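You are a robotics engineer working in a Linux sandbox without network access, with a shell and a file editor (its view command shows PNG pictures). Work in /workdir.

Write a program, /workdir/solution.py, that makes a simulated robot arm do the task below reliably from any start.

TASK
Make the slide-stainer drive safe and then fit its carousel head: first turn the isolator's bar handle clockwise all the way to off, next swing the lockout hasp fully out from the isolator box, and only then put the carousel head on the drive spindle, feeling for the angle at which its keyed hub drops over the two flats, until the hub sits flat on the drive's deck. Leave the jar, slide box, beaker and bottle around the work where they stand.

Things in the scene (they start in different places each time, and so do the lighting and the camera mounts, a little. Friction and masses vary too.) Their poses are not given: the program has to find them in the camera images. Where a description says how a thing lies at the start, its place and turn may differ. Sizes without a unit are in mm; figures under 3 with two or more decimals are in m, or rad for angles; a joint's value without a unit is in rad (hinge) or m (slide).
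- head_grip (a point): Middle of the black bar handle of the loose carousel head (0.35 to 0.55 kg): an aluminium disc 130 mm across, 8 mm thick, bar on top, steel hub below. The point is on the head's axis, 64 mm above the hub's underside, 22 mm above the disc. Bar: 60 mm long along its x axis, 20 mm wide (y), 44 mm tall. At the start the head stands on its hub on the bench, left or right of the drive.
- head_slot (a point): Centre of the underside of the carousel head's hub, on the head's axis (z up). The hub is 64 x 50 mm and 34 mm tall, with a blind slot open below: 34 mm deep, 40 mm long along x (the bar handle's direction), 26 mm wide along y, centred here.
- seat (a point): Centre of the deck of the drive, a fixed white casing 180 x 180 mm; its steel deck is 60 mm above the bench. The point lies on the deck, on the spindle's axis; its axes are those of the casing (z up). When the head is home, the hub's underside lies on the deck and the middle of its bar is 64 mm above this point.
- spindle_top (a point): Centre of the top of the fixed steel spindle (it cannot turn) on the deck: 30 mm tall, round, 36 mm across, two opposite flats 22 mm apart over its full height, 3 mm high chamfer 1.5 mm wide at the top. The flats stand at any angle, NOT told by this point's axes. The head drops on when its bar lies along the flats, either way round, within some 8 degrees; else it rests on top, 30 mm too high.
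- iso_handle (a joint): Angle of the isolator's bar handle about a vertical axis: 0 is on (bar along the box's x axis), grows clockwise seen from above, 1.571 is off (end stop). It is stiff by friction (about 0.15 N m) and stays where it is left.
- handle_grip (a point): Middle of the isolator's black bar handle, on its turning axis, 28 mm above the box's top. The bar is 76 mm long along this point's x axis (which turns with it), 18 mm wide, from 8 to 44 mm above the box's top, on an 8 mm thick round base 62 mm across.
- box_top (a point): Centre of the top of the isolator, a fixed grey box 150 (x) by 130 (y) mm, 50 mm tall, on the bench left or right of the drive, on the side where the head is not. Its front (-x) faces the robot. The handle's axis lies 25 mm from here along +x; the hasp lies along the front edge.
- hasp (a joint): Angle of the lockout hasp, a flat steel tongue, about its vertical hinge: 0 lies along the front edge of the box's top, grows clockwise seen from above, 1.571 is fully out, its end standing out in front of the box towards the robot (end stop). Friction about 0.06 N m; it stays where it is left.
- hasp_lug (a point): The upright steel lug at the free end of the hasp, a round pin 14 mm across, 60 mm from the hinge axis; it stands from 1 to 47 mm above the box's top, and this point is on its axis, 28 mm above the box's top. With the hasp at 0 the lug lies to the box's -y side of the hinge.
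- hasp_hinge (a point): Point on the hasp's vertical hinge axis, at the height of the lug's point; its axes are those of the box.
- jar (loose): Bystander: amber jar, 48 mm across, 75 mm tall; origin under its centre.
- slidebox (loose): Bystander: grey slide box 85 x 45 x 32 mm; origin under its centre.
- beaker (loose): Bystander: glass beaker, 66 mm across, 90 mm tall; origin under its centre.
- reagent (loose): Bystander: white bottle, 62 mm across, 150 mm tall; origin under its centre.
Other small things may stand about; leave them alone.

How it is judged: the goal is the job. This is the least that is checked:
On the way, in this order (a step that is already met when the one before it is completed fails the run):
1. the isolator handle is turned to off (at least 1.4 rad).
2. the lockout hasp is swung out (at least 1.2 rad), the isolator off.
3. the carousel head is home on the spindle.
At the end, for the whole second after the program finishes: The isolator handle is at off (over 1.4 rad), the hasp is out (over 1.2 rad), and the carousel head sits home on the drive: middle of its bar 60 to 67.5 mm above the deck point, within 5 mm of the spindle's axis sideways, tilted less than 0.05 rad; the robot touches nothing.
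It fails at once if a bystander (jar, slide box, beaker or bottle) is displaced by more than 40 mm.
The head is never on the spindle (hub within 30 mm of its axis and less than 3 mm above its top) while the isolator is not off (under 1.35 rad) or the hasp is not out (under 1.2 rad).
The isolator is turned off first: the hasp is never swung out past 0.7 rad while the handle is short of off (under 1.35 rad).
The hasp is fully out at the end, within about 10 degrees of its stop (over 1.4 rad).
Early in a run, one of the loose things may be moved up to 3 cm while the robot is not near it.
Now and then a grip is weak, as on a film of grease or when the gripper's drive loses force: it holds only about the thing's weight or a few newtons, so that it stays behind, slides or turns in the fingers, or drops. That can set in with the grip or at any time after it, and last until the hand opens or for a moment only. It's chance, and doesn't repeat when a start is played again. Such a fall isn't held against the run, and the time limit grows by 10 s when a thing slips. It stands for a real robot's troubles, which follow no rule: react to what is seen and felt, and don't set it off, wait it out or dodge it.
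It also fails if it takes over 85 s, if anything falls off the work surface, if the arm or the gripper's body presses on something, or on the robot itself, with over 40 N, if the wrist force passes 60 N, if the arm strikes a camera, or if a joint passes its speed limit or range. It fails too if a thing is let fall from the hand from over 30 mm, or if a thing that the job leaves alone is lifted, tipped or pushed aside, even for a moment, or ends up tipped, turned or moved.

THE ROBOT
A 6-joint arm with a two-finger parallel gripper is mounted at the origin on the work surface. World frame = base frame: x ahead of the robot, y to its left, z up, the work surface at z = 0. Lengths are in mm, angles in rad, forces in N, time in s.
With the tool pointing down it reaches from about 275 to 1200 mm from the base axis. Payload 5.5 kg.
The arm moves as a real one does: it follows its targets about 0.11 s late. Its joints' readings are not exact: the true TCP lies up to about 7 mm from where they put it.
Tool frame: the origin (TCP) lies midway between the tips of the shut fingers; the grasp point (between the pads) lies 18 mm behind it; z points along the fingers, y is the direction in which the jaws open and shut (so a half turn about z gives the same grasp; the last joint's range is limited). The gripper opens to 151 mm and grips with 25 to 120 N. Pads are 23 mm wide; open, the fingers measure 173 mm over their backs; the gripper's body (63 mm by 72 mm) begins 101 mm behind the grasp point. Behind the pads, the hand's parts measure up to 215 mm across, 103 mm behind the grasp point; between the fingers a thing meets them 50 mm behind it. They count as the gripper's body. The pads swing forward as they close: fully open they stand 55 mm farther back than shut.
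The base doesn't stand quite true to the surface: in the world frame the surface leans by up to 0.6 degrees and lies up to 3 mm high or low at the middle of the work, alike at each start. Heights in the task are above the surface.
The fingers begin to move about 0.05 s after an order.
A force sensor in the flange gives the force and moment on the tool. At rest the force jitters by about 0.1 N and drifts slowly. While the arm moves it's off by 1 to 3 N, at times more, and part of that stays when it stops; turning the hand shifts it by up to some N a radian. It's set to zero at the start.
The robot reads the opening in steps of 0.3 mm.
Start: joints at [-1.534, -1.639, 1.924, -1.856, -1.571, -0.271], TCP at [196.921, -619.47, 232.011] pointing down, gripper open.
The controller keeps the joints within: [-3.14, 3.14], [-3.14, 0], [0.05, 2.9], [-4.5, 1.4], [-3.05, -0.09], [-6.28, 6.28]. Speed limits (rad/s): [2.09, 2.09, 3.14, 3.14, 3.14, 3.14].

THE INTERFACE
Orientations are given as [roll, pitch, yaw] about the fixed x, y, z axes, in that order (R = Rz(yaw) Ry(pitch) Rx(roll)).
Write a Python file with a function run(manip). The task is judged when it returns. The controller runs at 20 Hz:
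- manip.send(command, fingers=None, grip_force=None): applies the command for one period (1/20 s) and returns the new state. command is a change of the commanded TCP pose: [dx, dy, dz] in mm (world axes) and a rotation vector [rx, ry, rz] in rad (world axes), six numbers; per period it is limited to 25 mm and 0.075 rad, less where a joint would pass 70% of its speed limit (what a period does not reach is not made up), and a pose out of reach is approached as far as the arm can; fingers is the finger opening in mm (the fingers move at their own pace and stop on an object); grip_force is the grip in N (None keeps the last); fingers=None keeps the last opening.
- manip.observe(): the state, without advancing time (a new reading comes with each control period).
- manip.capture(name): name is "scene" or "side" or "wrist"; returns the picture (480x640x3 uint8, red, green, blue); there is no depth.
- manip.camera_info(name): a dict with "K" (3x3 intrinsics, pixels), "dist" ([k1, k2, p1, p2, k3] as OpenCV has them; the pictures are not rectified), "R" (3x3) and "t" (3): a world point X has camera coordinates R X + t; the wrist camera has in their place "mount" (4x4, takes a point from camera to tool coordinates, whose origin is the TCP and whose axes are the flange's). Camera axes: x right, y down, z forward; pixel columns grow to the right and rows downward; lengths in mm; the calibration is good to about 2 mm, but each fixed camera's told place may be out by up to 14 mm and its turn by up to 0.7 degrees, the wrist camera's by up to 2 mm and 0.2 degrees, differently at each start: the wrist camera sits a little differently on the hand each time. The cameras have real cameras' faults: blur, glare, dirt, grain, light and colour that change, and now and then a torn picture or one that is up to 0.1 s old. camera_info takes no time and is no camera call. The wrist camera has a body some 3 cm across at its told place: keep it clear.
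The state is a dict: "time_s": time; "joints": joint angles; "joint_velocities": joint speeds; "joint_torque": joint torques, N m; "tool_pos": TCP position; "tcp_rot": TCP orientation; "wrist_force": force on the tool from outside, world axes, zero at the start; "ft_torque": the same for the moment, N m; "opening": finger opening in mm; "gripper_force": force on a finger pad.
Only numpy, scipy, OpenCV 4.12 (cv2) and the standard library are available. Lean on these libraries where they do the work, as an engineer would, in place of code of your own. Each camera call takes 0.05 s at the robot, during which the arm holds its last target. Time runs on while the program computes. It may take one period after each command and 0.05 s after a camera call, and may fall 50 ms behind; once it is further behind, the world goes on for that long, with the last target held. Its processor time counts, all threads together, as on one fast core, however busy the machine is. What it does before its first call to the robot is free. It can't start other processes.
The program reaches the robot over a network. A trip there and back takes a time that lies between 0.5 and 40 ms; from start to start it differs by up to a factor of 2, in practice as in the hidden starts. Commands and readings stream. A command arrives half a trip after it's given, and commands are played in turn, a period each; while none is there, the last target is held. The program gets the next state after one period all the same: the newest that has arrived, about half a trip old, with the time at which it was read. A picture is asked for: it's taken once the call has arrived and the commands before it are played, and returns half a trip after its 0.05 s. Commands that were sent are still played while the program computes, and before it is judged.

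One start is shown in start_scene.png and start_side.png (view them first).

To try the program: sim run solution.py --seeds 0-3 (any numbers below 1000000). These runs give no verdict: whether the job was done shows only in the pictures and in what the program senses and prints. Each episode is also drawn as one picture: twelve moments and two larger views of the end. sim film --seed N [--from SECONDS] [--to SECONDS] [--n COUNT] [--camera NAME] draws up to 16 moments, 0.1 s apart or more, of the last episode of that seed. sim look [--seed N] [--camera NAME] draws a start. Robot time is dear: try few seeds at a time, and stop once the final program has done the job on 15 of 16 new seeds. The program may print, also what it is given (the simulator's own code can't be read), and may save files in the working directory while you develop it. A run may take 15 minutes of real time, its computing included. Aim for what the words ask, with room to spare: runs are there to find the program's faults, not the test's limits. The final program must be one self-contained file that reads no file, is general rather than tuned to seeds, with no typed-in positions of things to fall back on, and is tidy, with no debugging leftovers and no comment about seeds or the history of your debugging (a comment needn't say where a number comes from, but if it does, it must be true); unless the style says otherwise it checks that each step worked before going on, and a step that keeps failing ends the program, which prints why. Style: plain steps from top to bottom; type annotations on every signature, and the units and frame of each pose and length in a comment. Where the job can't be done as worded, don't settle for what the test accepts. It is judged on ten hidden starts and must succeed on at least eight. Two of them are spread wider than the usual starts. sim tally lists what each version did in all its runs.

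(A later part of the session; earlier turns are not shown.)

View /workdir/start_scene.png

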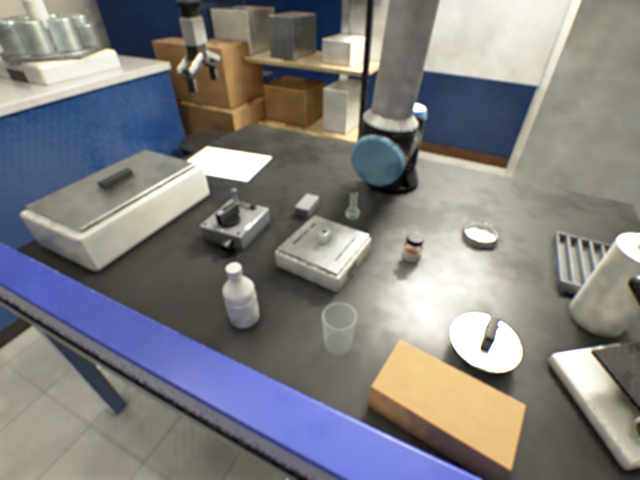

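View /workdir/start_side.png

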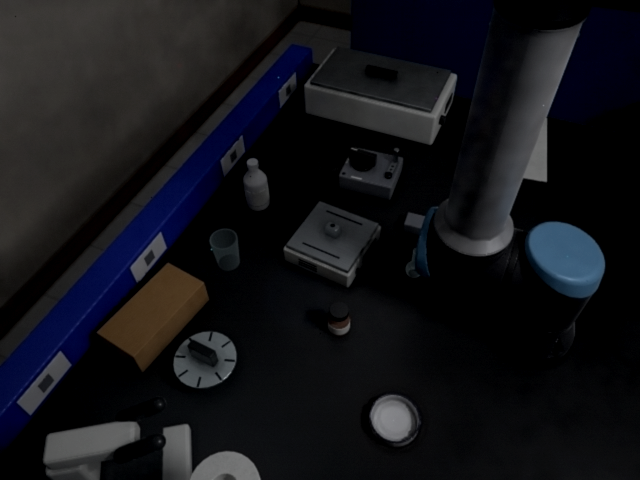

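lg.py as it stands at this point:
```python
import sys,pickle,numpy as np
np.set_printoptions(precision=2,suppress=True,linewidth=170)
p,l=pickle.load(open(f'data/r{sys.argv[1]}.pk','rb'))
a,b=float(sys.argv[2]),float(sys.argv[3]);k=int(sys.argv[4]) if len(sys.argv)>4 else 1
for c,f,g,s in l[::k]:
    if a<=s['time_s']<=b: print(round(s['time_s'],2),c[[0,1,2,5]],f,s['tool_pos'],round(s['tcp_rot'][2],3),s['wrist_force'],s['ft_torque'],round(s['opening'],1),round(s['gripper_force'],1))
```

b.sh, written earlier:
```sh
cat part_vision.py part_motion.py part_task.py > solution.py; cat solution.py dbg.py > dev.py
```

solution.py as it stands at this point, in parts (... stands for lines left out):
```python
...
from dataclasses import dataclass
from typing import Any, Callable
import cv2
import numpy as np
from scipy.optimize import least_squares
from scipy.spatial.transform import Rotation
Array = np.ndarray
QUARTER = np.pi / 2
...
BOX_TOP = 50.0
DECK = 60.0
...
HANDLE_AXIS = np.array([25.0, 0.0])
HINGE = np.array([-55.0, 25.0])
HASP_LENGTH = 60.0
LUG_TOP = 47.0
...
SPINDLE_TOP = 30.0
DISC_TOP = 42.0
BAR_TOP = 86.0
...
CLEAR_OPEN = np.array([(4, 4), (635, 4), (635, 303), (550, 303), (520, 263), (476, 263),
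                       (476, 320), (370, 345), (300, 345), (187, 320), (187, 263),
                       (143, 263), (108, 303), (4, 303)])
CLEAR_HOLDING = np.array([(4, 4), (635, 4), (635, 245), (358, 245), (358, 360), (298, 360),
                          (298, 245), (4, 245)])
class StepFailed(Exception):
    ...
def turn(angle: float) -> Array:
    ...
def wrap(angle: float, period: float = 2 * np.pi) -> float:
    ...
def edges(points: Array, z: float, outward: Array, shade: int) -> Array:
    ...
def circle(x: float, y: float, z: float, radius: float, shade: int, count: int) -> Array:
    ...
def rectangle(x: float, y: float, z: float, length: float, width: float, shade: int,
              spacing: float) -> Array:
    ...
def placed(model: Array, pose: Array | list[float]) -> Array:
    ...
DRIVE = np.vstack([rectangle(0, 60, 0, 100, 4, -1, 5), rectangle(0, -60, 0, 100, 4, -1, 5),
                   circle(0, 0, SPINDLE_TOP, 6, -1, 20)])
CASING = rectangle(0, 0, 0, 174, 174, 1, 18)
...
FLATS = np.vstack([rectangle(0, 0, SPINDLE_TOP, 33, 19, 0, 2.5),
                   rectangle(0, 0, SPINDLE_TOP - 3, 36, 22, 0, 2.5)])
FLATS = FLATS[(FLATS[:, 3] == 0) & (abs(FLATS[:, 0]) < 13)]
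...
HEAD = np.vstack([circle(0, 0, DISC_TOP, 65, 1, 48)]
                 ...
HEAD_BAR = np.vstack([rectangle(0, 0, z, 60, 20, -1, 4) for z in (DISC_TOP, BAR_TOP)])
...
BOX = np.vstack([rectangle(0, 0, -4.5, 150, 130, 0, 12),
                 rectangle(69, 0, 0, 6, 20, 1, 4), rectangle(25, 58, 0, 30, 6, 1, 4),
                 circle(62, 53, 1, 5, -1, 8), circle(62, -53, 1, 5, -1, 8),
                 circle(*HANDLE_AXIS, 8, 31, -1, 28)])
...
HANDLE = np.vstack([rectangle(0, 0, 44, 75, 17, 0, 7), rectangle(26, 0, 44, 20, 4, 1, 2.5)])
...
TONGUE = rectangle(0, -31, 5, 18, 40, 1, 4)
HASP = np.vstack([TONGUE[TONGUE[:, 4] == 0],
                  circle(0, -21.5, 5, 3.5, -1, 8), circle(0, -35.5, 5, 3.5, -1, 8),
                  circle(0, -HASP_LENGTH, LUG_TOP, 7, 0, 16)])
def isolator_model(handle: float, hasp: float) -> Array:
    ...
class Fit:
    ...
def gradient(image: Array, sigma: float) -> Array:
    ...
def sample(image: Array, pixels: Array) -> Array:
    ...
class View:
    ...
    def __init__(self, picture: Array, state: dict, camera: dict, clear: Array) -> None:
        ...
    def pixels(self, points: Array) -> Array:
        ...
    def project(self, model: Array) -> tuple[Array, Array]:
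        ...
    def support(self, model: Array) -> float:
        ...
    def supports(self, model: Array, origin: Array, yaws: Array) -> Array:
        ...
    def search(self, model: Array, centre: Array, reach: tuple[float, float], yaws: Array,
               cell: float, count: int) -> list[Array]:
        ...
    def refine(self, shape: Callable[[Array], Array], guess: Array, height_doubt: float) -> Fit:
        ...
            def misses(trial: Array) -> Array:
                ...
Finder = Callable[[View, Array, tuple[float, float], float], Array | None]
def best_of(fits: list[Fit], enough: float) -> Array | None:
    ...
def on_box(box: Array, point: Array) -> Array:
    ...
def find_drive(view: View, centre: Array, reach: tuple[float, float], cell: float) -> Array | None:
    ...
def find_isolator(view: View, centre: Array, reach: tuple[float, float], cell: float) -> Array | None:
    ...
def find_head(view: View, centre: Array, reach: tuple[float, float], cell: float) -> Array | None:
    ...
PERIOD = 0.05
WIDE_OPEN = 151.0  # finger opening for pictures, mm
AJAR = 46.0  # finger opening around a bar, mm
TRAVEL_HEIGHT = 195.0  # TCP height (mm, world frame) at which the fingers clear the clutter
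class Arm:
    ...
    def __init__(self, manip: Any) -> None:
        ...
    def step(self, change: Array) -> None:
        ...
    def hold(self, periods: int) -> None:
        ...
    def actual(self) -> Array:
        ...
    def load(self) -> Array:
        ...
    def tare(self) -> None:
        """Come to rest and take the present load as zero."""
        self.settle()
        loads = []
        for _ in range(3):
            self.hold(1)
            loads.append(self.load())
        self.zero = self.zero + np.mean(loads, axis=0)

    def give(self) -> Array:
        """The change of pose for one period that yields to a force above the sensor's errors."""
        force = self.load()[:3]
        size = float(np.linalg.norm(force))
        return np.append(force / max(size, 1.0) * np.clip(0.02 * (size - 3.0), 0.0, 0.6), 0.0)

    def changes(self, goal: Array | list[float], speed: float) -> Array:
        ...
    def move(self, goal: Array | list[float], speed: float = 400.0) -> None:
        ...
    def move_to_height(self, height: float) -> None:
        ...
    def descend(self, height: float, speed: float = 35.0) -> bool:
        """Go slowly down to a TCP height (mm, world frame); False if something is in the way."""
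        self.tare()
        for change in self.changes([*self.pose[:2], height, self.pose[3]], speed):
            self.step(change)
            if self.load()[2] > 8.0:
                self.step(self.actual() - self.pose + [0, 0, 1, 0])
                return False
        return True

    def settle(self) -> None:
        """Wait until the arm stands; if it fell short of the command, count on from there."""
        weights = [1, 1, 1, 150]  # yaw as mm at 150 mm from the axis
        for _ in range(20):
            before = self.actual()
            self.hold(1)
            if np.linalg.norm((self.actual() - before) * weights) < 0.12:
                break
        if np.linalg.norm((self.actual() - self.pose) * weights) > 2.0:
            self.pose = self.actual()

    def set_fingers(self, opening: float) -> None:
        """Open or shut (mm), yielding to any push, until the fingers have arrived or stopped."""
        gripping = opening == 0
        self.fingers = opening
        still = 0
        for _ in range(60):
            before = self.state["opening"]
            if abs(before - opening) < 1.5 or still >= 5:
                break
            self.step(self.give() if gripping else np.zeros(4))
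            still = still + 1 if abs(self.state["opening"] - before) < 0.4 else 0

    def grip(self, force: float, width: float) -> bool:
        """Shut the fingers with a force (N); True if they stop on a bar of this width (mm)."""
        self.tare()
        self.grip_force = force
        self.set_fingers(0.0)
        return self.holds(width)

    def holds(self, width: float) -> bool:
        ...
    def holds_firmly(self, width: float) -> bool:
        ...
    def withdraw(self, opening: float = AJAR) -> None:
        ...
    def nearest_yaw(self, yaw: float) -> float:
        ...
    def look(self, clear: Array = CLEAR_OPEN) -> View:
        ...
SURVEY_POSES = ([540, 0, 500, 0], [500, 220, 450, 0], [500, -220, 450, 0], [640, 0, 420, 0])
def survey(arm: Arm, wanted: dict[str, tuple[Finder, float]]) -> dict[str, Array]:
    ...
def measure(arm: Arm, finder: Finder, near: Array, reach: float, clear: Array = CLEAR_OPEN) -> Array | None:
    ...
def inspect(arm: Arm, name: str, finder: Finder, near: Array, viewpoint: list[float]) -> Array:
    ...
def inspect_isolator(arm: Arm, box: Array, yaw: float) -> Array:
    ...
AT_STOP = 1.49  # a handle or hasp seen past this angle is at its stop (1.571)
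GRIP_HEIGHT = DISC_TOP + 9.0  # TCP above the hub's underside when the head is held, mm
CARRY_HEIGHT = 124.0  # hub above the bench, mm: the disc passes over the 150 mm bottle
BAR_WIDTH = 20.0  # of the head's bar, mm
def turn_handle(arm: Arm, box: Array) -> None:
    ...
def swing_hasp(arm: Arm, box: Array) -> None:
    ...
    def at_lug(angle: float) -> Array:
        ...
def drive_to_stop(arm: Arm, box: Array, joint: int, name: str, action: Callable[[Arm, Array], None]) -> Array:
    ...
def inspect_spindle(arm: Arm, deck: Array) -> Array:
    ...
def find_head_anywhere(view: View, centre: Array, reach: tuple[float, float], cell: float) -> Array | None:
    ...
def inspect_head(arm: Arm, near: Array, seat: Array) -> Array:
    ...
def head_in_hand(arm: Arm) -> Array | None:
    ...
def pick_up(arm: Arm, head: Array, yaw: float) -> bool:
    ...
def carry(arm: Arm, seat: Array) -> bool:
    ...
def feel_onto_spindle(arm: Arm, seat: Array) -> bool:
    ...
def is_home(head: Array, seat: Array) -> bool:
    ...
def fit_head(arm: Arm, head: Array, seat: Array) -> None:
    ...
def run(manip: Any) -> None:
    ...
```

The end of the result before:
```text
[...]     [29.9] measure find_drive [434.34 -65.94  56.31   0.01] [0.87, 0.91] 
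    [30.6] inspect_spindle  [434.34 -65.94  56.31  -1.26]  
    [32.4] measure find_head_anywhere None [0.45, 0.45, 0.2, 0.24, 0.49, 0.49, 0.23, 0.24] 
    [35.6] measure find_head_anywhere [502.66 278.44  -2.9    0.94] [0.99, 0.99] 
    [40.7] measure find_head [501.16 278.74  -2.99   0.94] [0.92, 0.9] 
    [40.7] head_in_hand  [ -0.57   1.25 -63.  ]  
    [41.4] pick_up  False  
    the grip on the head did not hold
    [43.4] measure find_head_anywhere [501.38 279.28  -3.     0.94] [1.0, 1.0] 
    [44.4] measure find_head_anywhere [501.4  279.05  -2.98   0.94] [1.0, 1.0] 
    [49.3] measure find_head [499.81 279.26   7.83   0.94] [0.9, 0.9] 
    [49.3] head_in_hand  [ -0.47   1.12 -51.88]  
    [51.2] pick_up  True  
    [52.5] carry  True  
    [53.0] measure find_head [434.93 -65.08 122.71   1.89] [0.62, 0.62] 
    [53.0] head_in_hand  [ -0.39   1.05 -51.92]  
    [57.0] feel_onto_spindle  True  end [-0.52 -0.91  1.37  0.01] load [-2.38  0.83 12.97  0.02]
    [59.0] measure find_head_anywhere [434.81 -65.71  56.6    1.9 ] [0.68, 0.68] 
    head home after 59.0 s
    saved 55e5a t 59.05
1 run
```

```bash
cd /workdir; python3 - <<'E'
import pickle,numpy as np,cv2
for n in '47973 143bc 55e5a'.split():
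    p,l=pickle.load(open(f'data/r{n}.pk','rb'))
    F=np.array([np.linalg.norm(x[3]['wrist_force']) for x in l]);print(n,[(round(l[i][3]['time_s'],2),round(F[i])) for i in np.argsort(-F)[:6]])
ims=[]
p,l=pickle.load(open('data/r55e5a.pk','rb'))
for t in (2.7,32.3,53,59): ims.append(min(p,key=lambda e:abs(e[2]['time_s']-t))[1])
p,l=pickle.load(open('data/r4993a.pk','rb'))
for t in (28.9,34): ims.append(min(p,key=lambda e:abs(e[2]['time_s']-t))[1])
cv2.imwrite('m.png',np.vstack([np.hstack(ims[:3]),np.hstack(ims[3:])])[:,:,::-1])
E
python3 lg.py 47973 9.8 10.7; sim film --seed 14 --from 29 --to 37 --n 12 --camera side
```

View /workdir/m.png

```text
47973 [(8.78, 53), (8.83, 31), (8.88, 25), (33.63, 16), (20.41, 16), (8.93, 15)]
143bc [(8.46, 40), (8.51, 23), (8.56, 19), (33.46, 13), (8.61, 13), (19.68, 12)]
55e5a [(10.6, 23), (39.48, 18), (48.26, 17), (22.43, 13), (22.48, 12), (12.05, 11)]
9.83 [ 0.    0.   -0.   -0.04] 0.0 [545.05 408.41  63.64] -0.764 [ 1.86 -0.29 -1.77] [ 0.43 -1.17  0.25] 16.6 36.0
9.88 [ 0.    0.   -0.   -0.04] 0.0 [545.02 408.39  63.58] -0.809 [ 1.82 -0.23 -2.7 ] [ 0.5  -1.28  0.23] 16.6 35.9
9.93 [ 0.01  0.01 -0.02 -0.04] 0.0 [545.03 408.44  63.58] -0.854 [ 2.41 -0.16 -2.79] [ 0.56 -1.38  0.24] 16.6 35.9
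9.98 [ 0.01  0.01 -0.02 -0.04] 0.0 [545.08 408.45  63.62] -0.899 [ 2.41  0.2  -3.4 ] [ 0.59 -1.46  0.24] 16.6 35.9
10.03 [ 0.01  0.02 -0.03 -0.04] 0.0 [545.09 408.47  63.62] -0.944 [ 2.43  0.27 -3.19] [ 0.6  -1.5   0.22] 16.6 35.9
10.08 [ 0.01  0.02 -0.03 -0.04] 0.0 [545.15 408.5   63.63] -0.989 [ 2.11 -0.33 -2.68] [ 0.58 -1.47  0.23] 16.6 35.9
10.13 [ 0.01  0.01 -0.02 -0.04] 0.0 [545.15 408.51  63.61] -1.034 [ 2.69  0.4  -2.16] [ 0.53 -1.42  0.22] 16.6 36.0
10.18 [ 0.01  0.01 -0.02 -0.04] 0.0 [545.19 408.51  63.61] -1.079 [ 1.99  0.26 -1.82] [ 0.51 -1.41  0.21] 16.6 36.0
10.23 [ 0.    0.01 -0.01 -0.04] 0.0 [545.2  408.54  63.57] -1.124 [ 2.4   0.01 -1.16] [ 0.5  -1.4   0.22] 16.6 36.0
10.28 [ 0.    0.   -0.   -0.04] 0.0 [545.22 408.54  63.6 ] -1.169 [ 2.3   0.57 -1.39] [ 0.47 -1.43  0.2 ] 16.6 36.0
10.33 [ 0.01  0.01 -0.01 -0.04] 0.0 [545.27 408.58  63.61] -1.214 [ 2.65  0.12 -2.08] [ 0.49 -1.52  0.21] 16.6 36.0
10.38 [ 0.01  0.01 -0.01 -0.04] 0.0 [545.26 408.56  63.59] -1.259 [ 3.28  0.7  -2.  ] [ 0.5  -1.58  0.2 ] 16.6 36.0
10.43 [ 0.02  0.02 -0.02 -0.04] 0.0 [545.32 408.56  63.59] -1.304 [ 3.37  0.03 -2.15] [ 0.49 -1.65  0.21] 16.6 36.0
10.48 [ 0.02  0.01 -0.02 -0.04] 0.0 [545.32 408.59  63.58] -1.349 [ 3.58  0.14 -2.01] [ 0.45 -1.65  0.21] 16.6 36.0
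10.53 [ 0.02  0.01 -0.02 -0.04] 0.0 [545.36 408.61  63.59] -1.394 [ 3.1   0.42 -2.  ] [ 0.38 -1.6   0.19] 16.6 36.1
10.58 [ 0.01  0.01 -0.02 -0.04] 0.0 [545.38 408.57  63.57] -1.439 [ 3.22  0.63 -1.36] [ 0.3  -1.58  0.19] 16.6 36.1
10.63 [ 0.01  0.01 -0.01 -0.01] 0.0 [545.42 408.58  63.54] -1.484 [ 2.85  0.43 -1.08] [ 0.24 -1.56  0.18] 16.6 36.1
10.68 [ 0.01  0.01 -0.01 -0.01] 0.0 [545.48 408.64  63.59] -1.518 [ 2.16  0.25 -0.82] [ 0.18 -1.52  0.18] 16.6 36.2
picture: /workdir/pics/part_0_14.png
```

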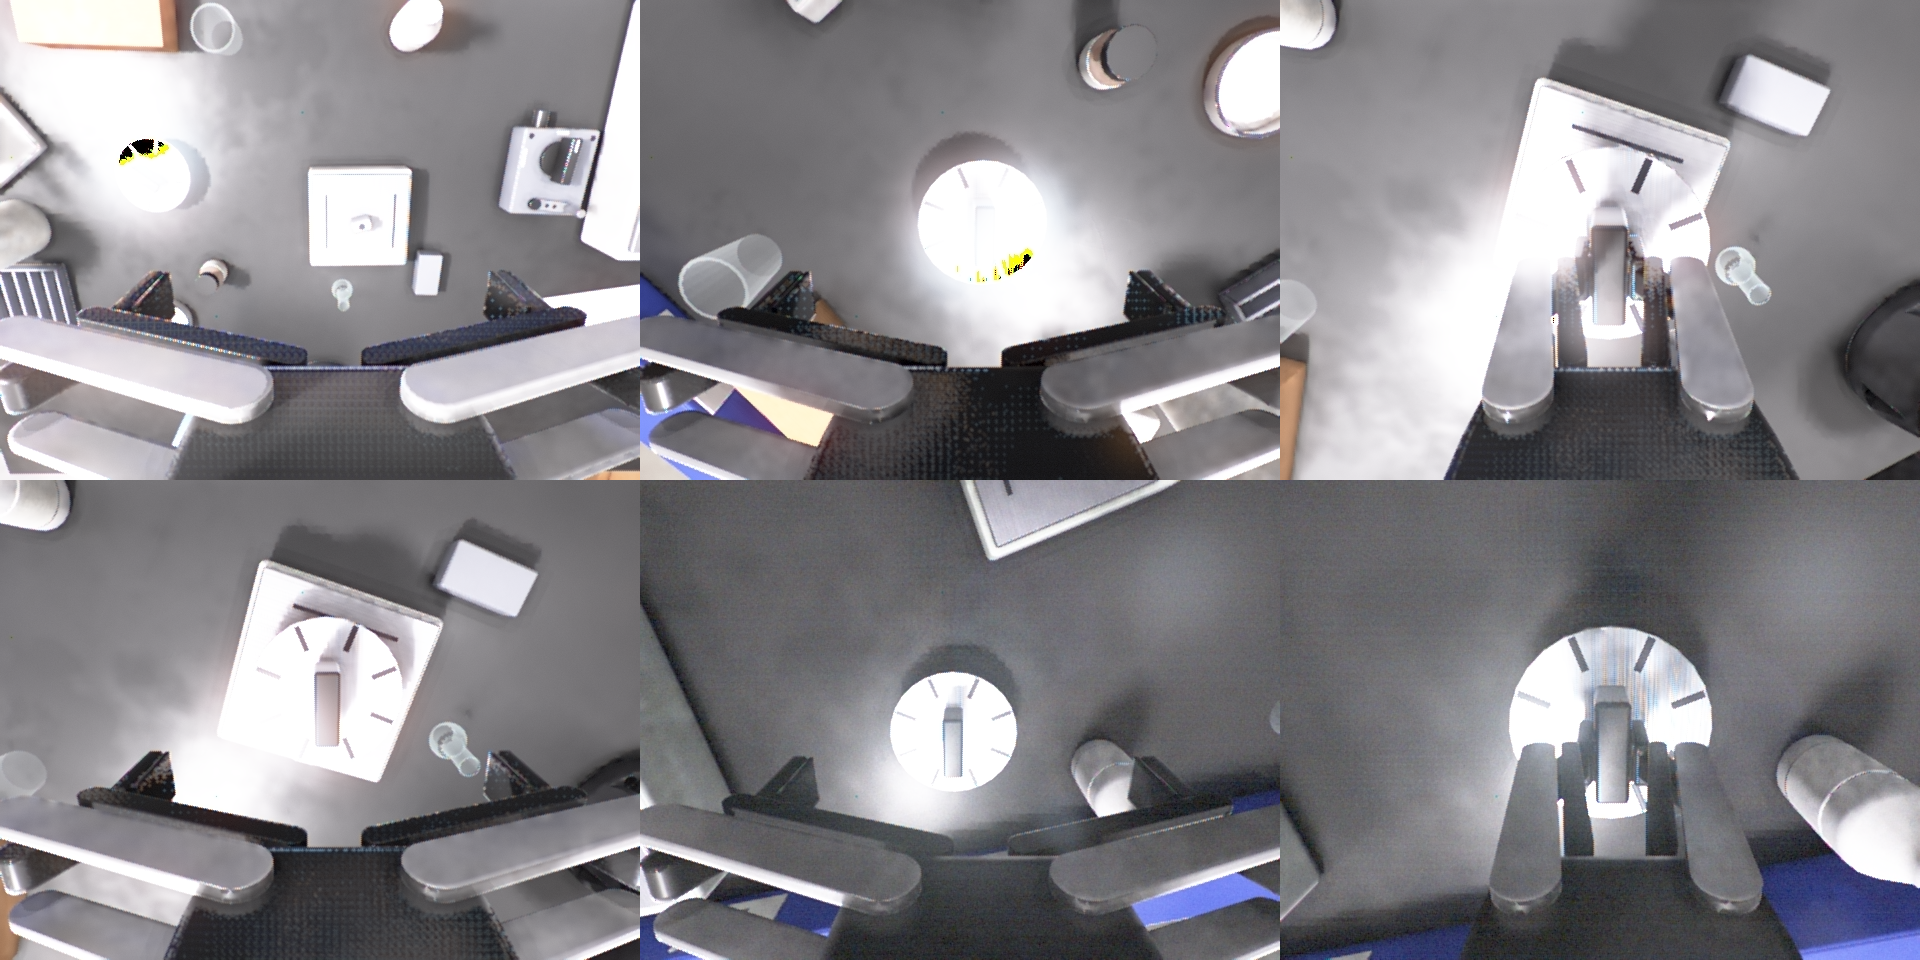

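```bash
cd /workdir; python3 - <<'E'
def sub(f,*pairs):
    s=open(f).read()
    for a,b in pairs:
        assert a in s,a
        s=s.replace(a,b)
    open(f,'w').write(s)
sub('part_motion.py',
('''        """Open or shut (mm), yielding to any push, until the fingers have arrived or stopped."""
        gripping = opening == 0
''','''        """Go to an opening (mm) and wait until the fingers have arrived or stopped."""
'''),
("self.step(self.give() if gripping else np.zeros(4))","self.hold(1)"),
('''        """Shut the fingers with a force (N); True if they stop on a bar of this width (mm)."""
        self.tare()
        self.grip_force = force
        self.set_fingers(0.0)
''','''        """Shut gently with a force (N), yielding; True if a bar of this width (mm) is then held."""
        self.grip_force = force
        self.fingers = width + 12
        self.tare()
        for opening in [*np.arange(width + 11, width - 4, -1.0), 0.0, 0.0, 0.0, 0.0]:
            self.fingers = float(opening)
            self.step(self.give())
'''),
("np.clip(0.02 * (size - 3.0), 0.0, 0.6)","np.clip(0.025 * (size - 3.0), 0.0, 0.6)"))
E
sh b.sh; sim run dev.py --seeds 10 | grep -v drawn | tee o.txt | sed -n '1,2p;$!d'; grep -E "home|saved" o.txt; n=$(grep saved o.txt | awk '{print $2}'); python3 lg.py $n 8.3 9.8; awk 'length>110' solution.py; cat part_task.py
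```

```text
seed 10: ran (45.76 s, 0.76 s of it while the program computed)
  peaks (forces smoothed over 0.04 s; joint_speed as a share of its limit): {'wrist_N': 23.14, 'joint_speed': 0.61}
    head home after 44.5 s
    saved 51bd4 t 44.4583
8.32 [0. 0. 0. 0.] 30.0 [545.   409.86  63.38] -0.193 [ 0.58 -2.22  0.76] [0.05 0.04 0.07] 41.1 0.0
8.38 [0. 0. 0. 0.] 30.0 [545.01 409.85  63.16] -0.193 [ 0.79 -1.62  0.51] [0.04 0.04 0.07] 32.9 0.0
8.43 [0. 0. 0. 0.] 30.0 [545.04 409.87  63.09] -0.193 [ 0.57 -1.86  0.92] [0.04 0.03 0.07] 30.2 0.0
8.47 [0. 0. 0. 0.] 30.0 [545.06 409.88  63.03] -0.193 [ 0.53 -1.84  0.74] [0.03 0.03 0.07] 29.9 0.0
8.53 [0. 0. 0. 0.] 30.0 [545.05 409.9   63.05] -0.193 [ 0.57 -2.    0.7 ] [0.04 0.03 0.06] 29.9 0.0
8.57 [0. 0. 0. 0.] 30.0 [545.1  409.91  63.09] -0.193 [ 0.52 -1.75  0.59] [0.04 0.04 0.07] 29.9 0.0
8.62 [-0.  0. -0.  0.] 29.0 [545.1  409.87  63.06] -0.193 [ 0.57 -2.07  0.7 ] [0.03 0.04 0.07] 29.9 0.0
8.68 [ 0. -0.  0.  0.] 28.0 [545.1  409.9   63.11] -0.193 [ 0.85 -1.84  0.77] [0.04 0.03 0.07] 29.1 0.0
8.72 [0. 0. 0. 0.] 27.0 [545.09 409.9   63.08] -0.193 [ 0.54 -2.04  0.83] [0.04 0.05 0.07] 28.0 0.0
8.78 [ 0. -0.  0.  0.] 26.0 [545.07 409.91  63.05] -0.193 [ 0.76 -1.9   0.9 ] [0.03 0.04 0.06] 26.9 0.0
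8.82 [ 0. -0.  0.  0.] 25.0 [545.05 409.91  63.05] -0.193 [ 0.68 -1.95  0.63] [0.04 0.03 0.07] 26.1 0.0
8.88 [ 0. -0. -0.  0.] 24.0 [545.09 409.92  63.11] -0.193 [ 0.5  -1.84  0.86] [0.05 0.02 0.06] 25.0 0.0
8.93 [-0.  0.  0.  0.] 23.0 [545.08 409.91  63.07] -0.193 [ 0.61 -1.83  0.6 ] [0.05 0.02 0.08] 23.9 0.0
8.97 [ 0.  0. -0.  0.] 22.0 [545.1  409.9   63.08] -0.193 [ 0.55 -2.05  0.73] [0.04 0.03 0.07] 23.1 0.0
9.03 [ 0. -0.  0.  0.] 21.0 [545.1  409.92  63.11] -0.193 [ 0.78 -2.25  0.98] [-0.07  0.05  0.06] 22.0 0.2
9.07 [ 0. -0.  0.  0.] 20.0 [545.1  409.66  63.13] -0.193 [-1.66 -6.91  5.28] [-1.86  1.03  0.1 ] 21.2 2.6
9.12 [-0.03 -0.07  0.07  0.  ] 19.0 [545.06 409.37  63.13] -0.193 [ -4.31 -11.11   9.64] [-3.47  2.01  0.12] 20.1 4.9
9.18 [-0.09 -0.18  0.18  0.  ] 18.0 [545.   409.09  63.2 ] -0.193 [ -6.4  -14.9   12.37] [-4.91  2.7   0.13] 19.3 6.9
9.22 [-0.15 -0.27  0.25  0.  ] 17.0 [544.94 408.77  63.27] -0.193 [ -6.65 -17.52  13.26] [-5.93  2.91  0.15] 18.2 8.3
9.28 [-0.15 -0.34  0.27  0.  ] 16.0 [544.85 408.46  63.38] -0.193 [ -5.21 -16.36   9.91] [-5.44  2.22  0.21] 17.4 15.0
9.32 [-0.12 -0.3   0.19  0.  ] 15.0 [544.75 408.36  63.56] -0.193 [ -1.9  -13.43   4.59] [-4.17  0.93  0.21] 16.9 28.6
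9.38 [-0.05 -0.22  0.07  0.  ] 0.0 [544.71 408.29  63.73] -0.193 [ 2.03 -9.46 -1.8 ] [-2.69 -0.56  0.22] 16.6 34.6
9.43 [ 0.02 -0.12 -0.04  0.  ] 0.0 [544.68 408.17  63.78] -0.193 [ 4.78 -6.21 -6.06] [-1.49 -1.61  0.23] 16.6 34.9
9.47 [ 0.07 -0.07 -0.11  0.  ] 0.0 [544.6  408.1   63.73] -0.193 [ 5.81 -4.1  -7.82] [-0.75 -1.99  0.2 ] 16.6 35.0
9.53 [ 0.09 -0.04 -0.15  0.  ] 0.0 [544.65 408.09  63.76] -0.193 [ 5.08 -3.33 -6.69] [-0.46 -1.73  0.2 ] 16.6 35.1
9.57 [ 0.07 -0.02 -0.12 -0.04] 0.0 [544.71 408.07  63.76] -0.193 [ 3.28 -3.48 -4.04] [-0.48 -1.06  0.23] 16.6 35.5
9.62 [ 0.03 -0.02 -0.06 -0.04] 0.0 [544.74 408.09  63.69] -0.206 [ 0.58 -3.04 -0.32] [-0.57 -0.34  0.23] 16.6 35.9
9.68 [ 0.   -0.   -0.   -0.04] 0.0 [544.77 408.11  63.7 ] -0.235 [ 0.03 -3.49  1.43] [-0.59  0.17  0.25] 16.6 36.2
9.72 [-0.   -0.    0.   -0.04] 0.0 [544.78 408.11  63.67] -0.274 [-0.29 -3.53  2.17] [-0.54  0.31  0.26] 16.6 36.3
9.78 [-0.   -0.    0.   -0.04] 0.0 [544.77 408.15  63.65] -0.316 [-0.63 -3.6   2.07] [-0.42  0.28  0.26] 16.6 36.3
            if arm.load()[3] > (0.45 if angle > QUARTER - 0.1 else 1.5) or np.linalg.norm(arm.load()[:3]) > 35:


# -------------------------------------------------------------------- looking

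# TCP poses (world frame) from which the bench in front of the robot is surveyed.
SURVEY_POSES = ([540, 0, 500, 0], [500, 220, 450, 0], [500, -220, 450, 0], [640, 0, 420, 0])


def survey(arm: Arm, wanted: dict[str, tuple[Finder, float]]) -> dict[str, Array]:
    """Rough poses of things, each given as its finder and its height above the bench (mm)."""
    found = {}
    for pose in SURVEY_POSES:
        arm.move(pose)
        view = arm.look()
        for name, (finder, height) in wanted.items():
            if name not in found:
                seen = finder(view, np.array([pose[0], pose[1], height]), (250, 540), 2.5)
                if seen is not None:
                    found[name] = seen
        if len(found) == len(wanted):
            return found
    raise StepFailed("could not find the " + " or the ".join(wanted.keys() - found.keys()))


def measure(arm: Arm, finder: Finder, near: Array, reach: float, clear: Array = CLEAR_OPEN) -> Array | None:
    """A pose within reach (mm) of a world point on which two pictures from here agree."""
    earlier = []
    for attempt in range(4):
        pose = finder(arm.look(clear), near[:3], (reach, reach), 1.5)
        if pose is None:
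            if attempt > len(earlier):
                break
            continue
        for other in earlier:
            gap = other - pose
            gap[3] = wrap(gap[3], np.pi)
            if np.hypot(*gap[:2]) < 1.5 and abs(gap[2]) < 4 and abs(gap[3:]).max() < 0.08:
                return pose + gap / 2
        earlier.append(pose)
    return None


def inspect(arm: Arm, name: str, finder: Finder, near: Array, viewpoint: list[float]) -> Array:
    """Measure a thing near a world point from a TCP pose, or from others if glare spoils that."""
    opposite = -np.copysign(np.pi, viewpoint[3])
    for shift in ([0, 0, 0, 0], [0, 0, 0, opposite], [0, 0, 80, opposite / 2], [-60, 0, 120, 0]):
        arm.move(np.add(viewpoint, shift))
        pose = measure(arm, finder, near, 50)
        if pose is not None:
            return pose
    raise StepFailed(f"could not get a clear close view of the {name}")


def inspect_isolator(arm: Arm, box: Array, yaw: float) -> Array:
    """Pose of the box's top, then the handle's and the hasp's angles, seen at this hand yaw."""
    above = on_box(box, np.array([-15.0, 0.0]))[:2] - turn(yaw) @ [10, 0]
    return inspect(arm, "isolator", find_isolator, box, [*above, TRAVEL_HEIGHT, yaw])


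# ---------------------------------------------------------------------- steps

AT_STOP = 1.49  # a handle or hasp seen past this angle is at its stop (1.571)
GRIP_HEIGHT = DISC_TOP + 9.0  # TCP above the hub's underside when the head is held, mm
CARRY_HEIGHT = 124.0  # hub above the bench, mm: the disc passes over the 150 mm bottle
BAR_WIDTH = 20.0  # of the head's bar, mm


def turn_handle(arm: Arm, box: Array) -> None:
    """Grip the isolator's bar and turn it clockwise until the end stop is felt."""
    axis = on_box(box, HANDLE_AXIS)
    arm.fingers = AJAR
    arm.move([*axis[:2], TRAVEL_HEIGHT, box[3] - box[4]])
    arm.set_fingers(AJAR)
    arm.move_to_height(box[2] + 52)
    if arm.descend(box[2] + 18) and arm.grip(35.0, 18.0):
        while (angle := box[3] - arm.pose[3]) < QUARTER + 0.2:
            arm.step(arm.give() - [0, 0, 0, 0.045 if angle < QUARTER - 0.13 else 0.008])
            if arm.load()[3] > (0.45 if angle > QUARTER - 0.1 else 1.5) or np.linalg.norm(arm.load()[:3]) > 35:
                break
        arm.step(np.array([0, 0, 0, arm.actual()[3] - arm.pose[3]]))
    arm.withdraw()


def swing_hasp(arm: Arm, box: Array) -> None:
    """Take the lug between the pads and lead it round the hinge until the end stop is felt."""
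    hinge = on_box(box, HINGE)

    def at_lug(angle: float) -> Array:
        """TCP pose at the lug, jaws along its path, fingertips above the 75 mm jar."""
        yaw = box[3] - angle - QUARTER
        return np.r_[hinge[:2] + turn(yaw) @ [HASP_LENGTH, 0], box[2] + 31, yaw]

    angle = box[5]
    arm.fingers = 32.0
    arm.move([*at_lug(angle)[:2], TRAVEL_HEIGHT, at_lug(angle)[3]])
    arm.set_fingers(32.0)
    arm.move_to_height(box[2] + LUG_TOP + 8)
    if arm.descend(at_lug(angle)[2]):
        arm.set_fingers(17.0)  # a little play, so that the stiff arm does not fight the hinge
        for last, stride, limit in ((QUARTER - 0.14, 0.045, 20.0), (QUARTER + 0.25, 0.01, 6.0)):
            arm.tare()  # turning the hand shifts the force reading
            while angle < last and arm.load()[:2] @ turn(arm.pose[3])[:, 1] < limit:
                angle += stride
                arm.step(at_lug(angle) - arm.pose)
        arm.step(at_lug(angle - 0.03) - arm.pose)
    arm.withdraw(32.0)


def drive_to_stop(arm: Arm, box: Array, joint: int, name: str, action: Callable[[Arm, Array], None]) -> Array:
    """Repeat an action until the isolator's joint (its index in box) is seen at its stop."""
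    for _ in range(4):
        action(arm, box)
        box = inspect_isolator(arm, box, arm.pose[3])
        if box[joint] > AT_STOP:
            return box
        print(f"the {name} is only at {box[joint]:.2f} rad")
    raise StepFailed(f"the {name} does not reach its stop")


def inspect_spindle(arm: Arm, deck: Array) -> Array:
    """Pose of the deck's centre, with the yaw at which the spindle's flats appear to lie.

    The last look is taken at the hand yaw with which the head will go on, so that the
    camera's mounting error is the same for the spindle as for the head in the hand.
    """
    yaws = np.radians(np.arange(-90, 90, 1.5))
    scores = np.zeros(len(yaws))
    yaw = arm.pose[3]
    for _ in range(3):
        deck = inspect(arm, "drive", find_drive, deck, [*deck[:2], deck[2] + 65, yaw])
        scores += arm.look().supports(FLATS, deck, yaws)
        off = wrap(yaws[scores.argmax()] - arm.pose[3], np.pi)
        if abs(off) < 0.25:
            yaw = arm.pose[3] + off
            break
        yaw = arm.nearest_yaw(arm.pose[3] + off)
    arm.move_to_height(TRAVEL_HEIGHT)
    return np.append(deck[:3], yaw)


def find_head_anywhere(view: View, centre: Array, reach: tuple[float, float], cell: float) -> Array | None:
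    """As find_head, trying the given height first, then the bench, the deck and the spindle's top."""
    for height in dict.fromkeys((centre[2], 0.0, DECK, DECK + SPINDLE_TOP)):
        head = find_head(view, np.append(centre[:2], height), reach, cell)
        if head is not None:
            return head
    return None


def inspect_head(arm: Arm, near: Array, seat: Array) -> Array:
    """Pose of the head's hub near a world pose, seen from the drive's side of it."""
    inward = seat[:2] - near[:2]
    above = near[:2] + inward * 35 / max(35, np.linalg.norm(inward))
    return inspect(arm, "head", find_head_anywhere, near, [*above, TRAVEL_HEIGHT, arm.nearest_yaw(near[3])])


def head_in_hand(arm: Arm) -> Array | None:
    """Position (mm) of the held hub from the TCP, x along the hand's x axis and z up."""
    if not arm.holds(BAR_WIDTH):
        return None
    head = measure(arm, find_head, arm.pose[:3] - [0, 0, GRIP_HEIGHT + 5], 15, CLEAR_HOLDING)
    if head is None:
        return None
    gap = head - arm.actual()
    return np.append(turn(-arm.pose[3]) @ gap[:2], gap[2])


def pick_up(arm: Arm, head: Array, yaw: float) -> bool:
    """Lift the head by its bar, turning the hand to a yaw; if the grip fails, lower it again."""
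    arm.set_fingers(AJAR)
    arm.move([*head[:2], TRAVEL_HEIGHT, arm.nearest_yaw(head[3])])
    arm.move_to_height(head[2] + BAR_TOP + 8)
    if not (arm.descend(head[2] + GRIP_HEIGHT, 45.0) and arm.grip(80.0, BAR_WIDTH)):
        return False
    arm.move_to_height(head[2] + GRIP_HEIGHT + 12)
    held = head_in_hand(arm)
    came_along = arm.load()[2] < -2.5 if held is None else abs(held[2] + GRIP_HEIGHT) < 6
    if came_along:
        for change in arm.changes([*arm.pose[:2], CARRY_HEIGHT + GRIP_HEIGHT, yaw], 250.0):
            if not arm.holds_firmly(BAR_WIDTH):
                break
            arm.step(change)
        else:
            return True
    if arm.holds(BAR_WIDTH):
        arm.descend(head[2] + GRIP_HEIGHT)
    return False


def carry(arm: Arm, seat: Array) -> bool:
    """Bring the head over the spindle; False as soon as it is lost."""
    for change in arm.changes([*seat[:2], *arm.pose[2:]], 400.0):
        arm.step(change)
        if not arm.holds(BAR_WIDTH):
            return False
    return True


def feel_onto_spindle(arm: Arm, seat: Array) -> bool:
    """Lower the head; while it rests on the spindle, turn it until it drops. True once it is down."""
    press = 6.0  # N
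    held = head_in_hand(arm)
    if held is None:
        held = np.array([0.0, 0.0, -GRIP_HEIGHT])
    arm.move([*(seat[:2] - turn(seat[3]) @ held[:2]), arm.pose[2], seat[3]])
    arm.tare()
    roomy = -np.copysign(1.0, seat[3])  # the way in which the last joint can turn further
    sweep = [seat[3] - 0.3 * roomy, seat[3] + (np.pi + 0.1) * roomy]  # yaws to turn to
    rested = 0  # periods for which the head has been resting on something
    for _ in range(int(20 / PERIOD)):
        if not arm.holds(BAR_WIDTH) or not sweep:
            break
        load = arm.load()
        height = arm.actual()[2] + held[2] - seat[2]  # hub above the deck, mm
        resting = load[2] > press / 2
        engaged = height < SPINDLE_TOP - 6
        rested = rested + 1 if resting else 0
        if height < -5 or (engaged and rested > (3 if height < 4 else 20)):
            return True
        near_contact = height < 7 or -6 < height - SPINDLE_TOP < 8
        change = arm.give()
        change[2] = 0.025 * (load[2] - press) if resting else (-0.5 if near_contact else -1.3)
        if engaged:
            change[3] = np.clip(0.03 * load[3], -0.01, 0.01)  # the flats guide the hub
        elif rested > 6:
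            way = np.sign(sweep[0] - arm.pose[3])
            change[[0, 1, 3]] = 0.0, 0.0, 0.02 * way
            arm.zero[:2] += load[:2]  # turning the hand shifts the sideways force reading
            if abs(sweep[0] - arm.pose[3]) < 0.02 or load[3] * way < -0.35:
                sweep.pop(0)
        arm.step(change)
    return False


def is_home(head: Array, seat: Array) -> bool:
    """Whether a hub seen at this pose sits on the deck, around the spindle."""
    return bool(np.hypot(*(head - seat)[:2]) < 6 and abs(head[2] - seat[2]) < 8)


def fit_head(arm: Arm, head: Array, seat: Array) -> None:
    """Put the head on the spindle, taking it afresh from wherever it is after a slip."""
    head = inspect_head(arm, head, seat)
    for _ in range(4):
        if not pick_up(arm, head, seat[3]):
            print("the grip on the head did not hold")
        elif not carry(arm, seat):
            print("the head slipped out on the way")
        elif not feel_onto_spindle(arm, seat):
            print("the head did not go down over the spindle")
        let_go = arm.actual() - [0, 0, GRIP_HEIGHT, 0]
        arm.withdraw()
        head = measure(arm, find_head_anywhere, let_go, 120)
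        if head is None:
            head = survey(arm, {"head upright": (find_head_anywhere, 0.0)})["head upright"]
        if not is_home(head, seat):
            head = inspect_head(arm, head, seat)
        if is_home(head, seat):
            return
    raise StepFailed("the head does not get home on the spindle")


def run(manip: Any) -> None:
    """Isolator off, hasp out, head home; each is checked before the next begins."""
    cv2.setNumThreads(1)
    arm = Arm(manip)
    try:
        rough = survey(arm, {"isolator": (find_isolator, BOX_TOP), "drive": (find_drive, DECK),
                             "head": (find_head, 0.0)})
        box = inspect_isolator(arm, rough["isolator"], rough["isolator"][3])
        box = drive_to_stop(arm, box, 4, "isolator handle", turn_handle)
        print(f"isolator off: handle seen at {box[4]:.2f} rad")
        box = drive_to_stop(arm, box, 5, "hasp", swing_hasp)
        if box[4] < AT_STOP:
            raise StepFailed("the isolator handle is no longer at off")
        print(f"hasp out: seen at {box[5]:.2f} rad")
        seat = inspect_spindle(arm, rough["drive"])
        fit_head(arm, rough["head"], seat)
        print(f"head home after {arm.state['time_s']:.1f} s")
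    except StepFailed as failure:
        print(f"stopped: {failure}")
```

```bash
cd /workdir; python3 - <<'E'
def sub(f,*pairs):
    s=open(f).read()
    for a,b in pairs:
        assert a in s,a
        s=s.replace(a,b)
    open(f,'w').write(s)
sub('part_task.py',
('''            if arm.load()[3] > (0.45 if angle > QUARTER - 0.1 else 1.5) or np.linalg.norm(arm.load()[:3]) > 35:
''','''            load = arm.load()
            if load[3] > (0.45 if angle > QUARTER - 0.1 else 1.5) or np.linalg.norm(load[:3]) > 35:
'''),
("    arm.move_to_height(box[2] + 52)\n    if arm.descend(box[2] + 18) and arm.grip(35.0, 18.0):",
 "    arm.move_to_height(box[2] + 52)  # fingertips 8 mm above the bar, then 10 mm above its base\n    if arm.descend(box[2] + 18) and arm.grip(force=35.0, width=18.0):"),
('''    """Grip the isolator's bar and turn it clockwise until the end stop is felt."""
''','''    """Grip the isolator's bar and turn it clockwise until the end stop is felt.

    Here and below, box is the world pose of the box's top, then the handle's and hasp's angles.
    """
'''),
('''        """TCP pose at the lug, jaws along its path, fingertips above the 75 mm jar."""''','''        """World TCP pose at the lug, jaws along its path, fingertips above the 75 mm jar."""'''),
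("    arm.fingers = 32.0\n","    opening = 32.0  # mm, around the 14 mm lug\n    arm.fingers = opening\n"),
("arm.set_fingers(32.0)","arm.set_fingers(opening)"),("arm.withdraw(32.0)","arm.withdraw(opening)"),
("        for last, stride, limit in","        # Briskly, then slowly into the stop: last angle, rad per period, force limit (N).\n        for last, stride, limit in"),
("arm.descend(head[2] + GRIP_HEIGHT, 45.0) and arm.grip(80.0, BAR_WIDTH)","arm.descend(head[2] + GRIP_HEIGHT) and arm.grip(force=80.0, width=BAR_WIDTH)"),
("    arm.move_to_height(head[2] + GRIP_HEIGHT + 12)\n","    arm.move_to_height(head[2] + GRIP_HEIGHT + 12)  # mm, enough to see whether it came along\n"),
('''    if arm.holds(BAR_WIDTH):
        arm.descend(head[2] + GRIP_HEIGHT)
''','''    if arm.holds(BAR_WIDTH):  # it may hang up to 35 mm lower in the fingers than it was taken
        arm.move_to_height(min(arm.pose[2], head[2] + GRIP_HEIGHT + 40))
        arm.descend(head[2] + GRIP_HEIGHT, speed=25.0)
'''),
("    came_along = arm.load()[2] < -2.5 if held is None else abs(held[2] + GRIP_HEIGHT) < 6\n",
 "    if held is None:  # not seen: go by its weight\n        came_along = arm.load()[2] < -2.5\n    else:\n        came_along = abs(held[2] + GRIP_HEIGHT) < 6\n"),
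('''    if held is None:
        held = np.array''','''    if held is None:  # not seen: take it to hang as it was gripped
        held = np.array'''),
('''    """Put the head on the spindle, taking it afresh from wherever it is after a slip."""''',
'''    """Put the head on the spindle, taking it afresh if it stands upright after a slip.

    head is the hub's rough world pose; seat is the deck's centre, with the flats' yaw.
    """'''),
("        change[2] = 0.025 * (load[2] - press)","        # Height change, mm per period: keep the pressure, or else go on down.\n        change[2] = 0.025 * (load[2] - press)"),
("        let_go = arm.actual() - [0, 0, GRIP_HEIGHT, 0]\n","        let_go = arm.actual() - [0, 0, GRIP_HEIGHT, 0]  # the hub's last known world pose\n"),
)
sub('part_motion.py',('''"""Go slowly down to a TCP height (mm, world frame); False if something is in the way."""''','''"""Go down (mm/s) to a TCP height (mm, world frame); False if something is in the way."""'''))
E
sh b.sh; awk 'length>110' solution.py; sim run solution.py --seeds 1001-1008
```

```text
seed 1001: ran (55.58 s, 0.88 s of it while the program computed)
  peaks (forces smoothed over 0.04 s; joint_speed as a share of its limit): {'wrist_N': 22.33, 'joint_speed': 0.43}
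  printed:
    isolator off: handle seen at 1.58 rad
    hasp out: seen at 1.57 rad
    the grip on the head did not hold
    head home after 54.3 s
seed 1002: ran (45.23 s, 0.65 s of it while the program computed)
  peaks (forces smoothed over 0.04 s; joint_speed as a share of its limit): {'wrist_N': 13.45, 'joint_speed': 0.44}
  printed:
    isolator off: handle seen at 1.58 rad
    hasp out: seen at 1.57 rad
    head home after 43.9 s
seed 1003: ran (44.97 s, 0.66 s of it while the program computed)
  peaks (forces smoothed over 0.04 s; joint_speed as a share of its limit): {'wrist_N': 13.1, 'joint_speed': 0.44}
  printed:
    isolator off: handle seen at 1.59 rad
    hasp out: seen at 1.57 rad
    head home after 43.7 s
seed 1004: ran (44.03 s, 0.78 s of it while the program computed)
  peaks (forces smoothed over 0.04 s; joint_speed as a share of its limit): {'wrist_N': 13.73, 'joint_speed': 0.53}
  printed:
    isolator off: handle seen at 1.58 rad
    hasp out: seen at 1.56 rad
    head home after 42.7 s
seed 1005: ran (43.61 s, 0.78 s of it while the program computed)
  peaks (forces smoothed over 0.04 s; joint_speed as a share of its limit): {'wrist_N': 11.41, 'joint_speed': 0.54}
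  printed:
    isolator off: handle seen at 1.59 rad
    hasp out: seen at 1.58 rad
    head home after 42.3 s
seed 1006: ran (45.33 s, 0.88 s of it while the program computed)
  peaks (forces smoothed over 0.04 s; joint_speed as a share of its limit): {'wrist_N': 38.32, 'joint_speed': 0.41}
  printed:
    isolator off: handle seen at 1.58 rad
    hasp out: seen at 1.57 rad
    head home after 44.0 s
seed 1007: ran (44.21 s, 0.64 s of it while the program computed)
  peaks (forces smoothed over 0.04 s; joint_speed as a share of its limit): {'wrist_N': 13.09, 'joint_speed': 0.42}
  printed:
    isolator off: handle seen at 1.58 rad
    hasp out: seen at 1.58 rad
    head home after 42.9 s
seed 1008: ran (45.48 s, 0.82 s of it while the program computed)
  peaks (forces smoothed over 0.04 s; joint_speed as a share of its limit): {'wrist_N': 12.54, 'joint_speed': 0.43}
  printed:
    isolator off: handle seen at 1.59 rad
    hasp out: seen at 1.58 rad
    head home after 44.2 s
seed 1001 drawn, picture: /workdir/pics/film_37_1001.png
seed 1002 drawn, picture: /workdir/pics/film_37_1002.png
seed 1003 drawn, picture: /workdir/pics/film_37_1003.png
seed 1004 drawn, picture: /workdir/pics/film_37_1004.png
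seed 1005 drawn, picture: /workdir/pics/film_37_1005.png
seed 1006 drawn, picture: /workdir/pics/film_37_1006.png
seed 1007 drawn, picture: /workdir/pics/film_37_1007.png
seed 1008 drawn, picture: /workdir/pics/film_37_1008.png
8 run
```

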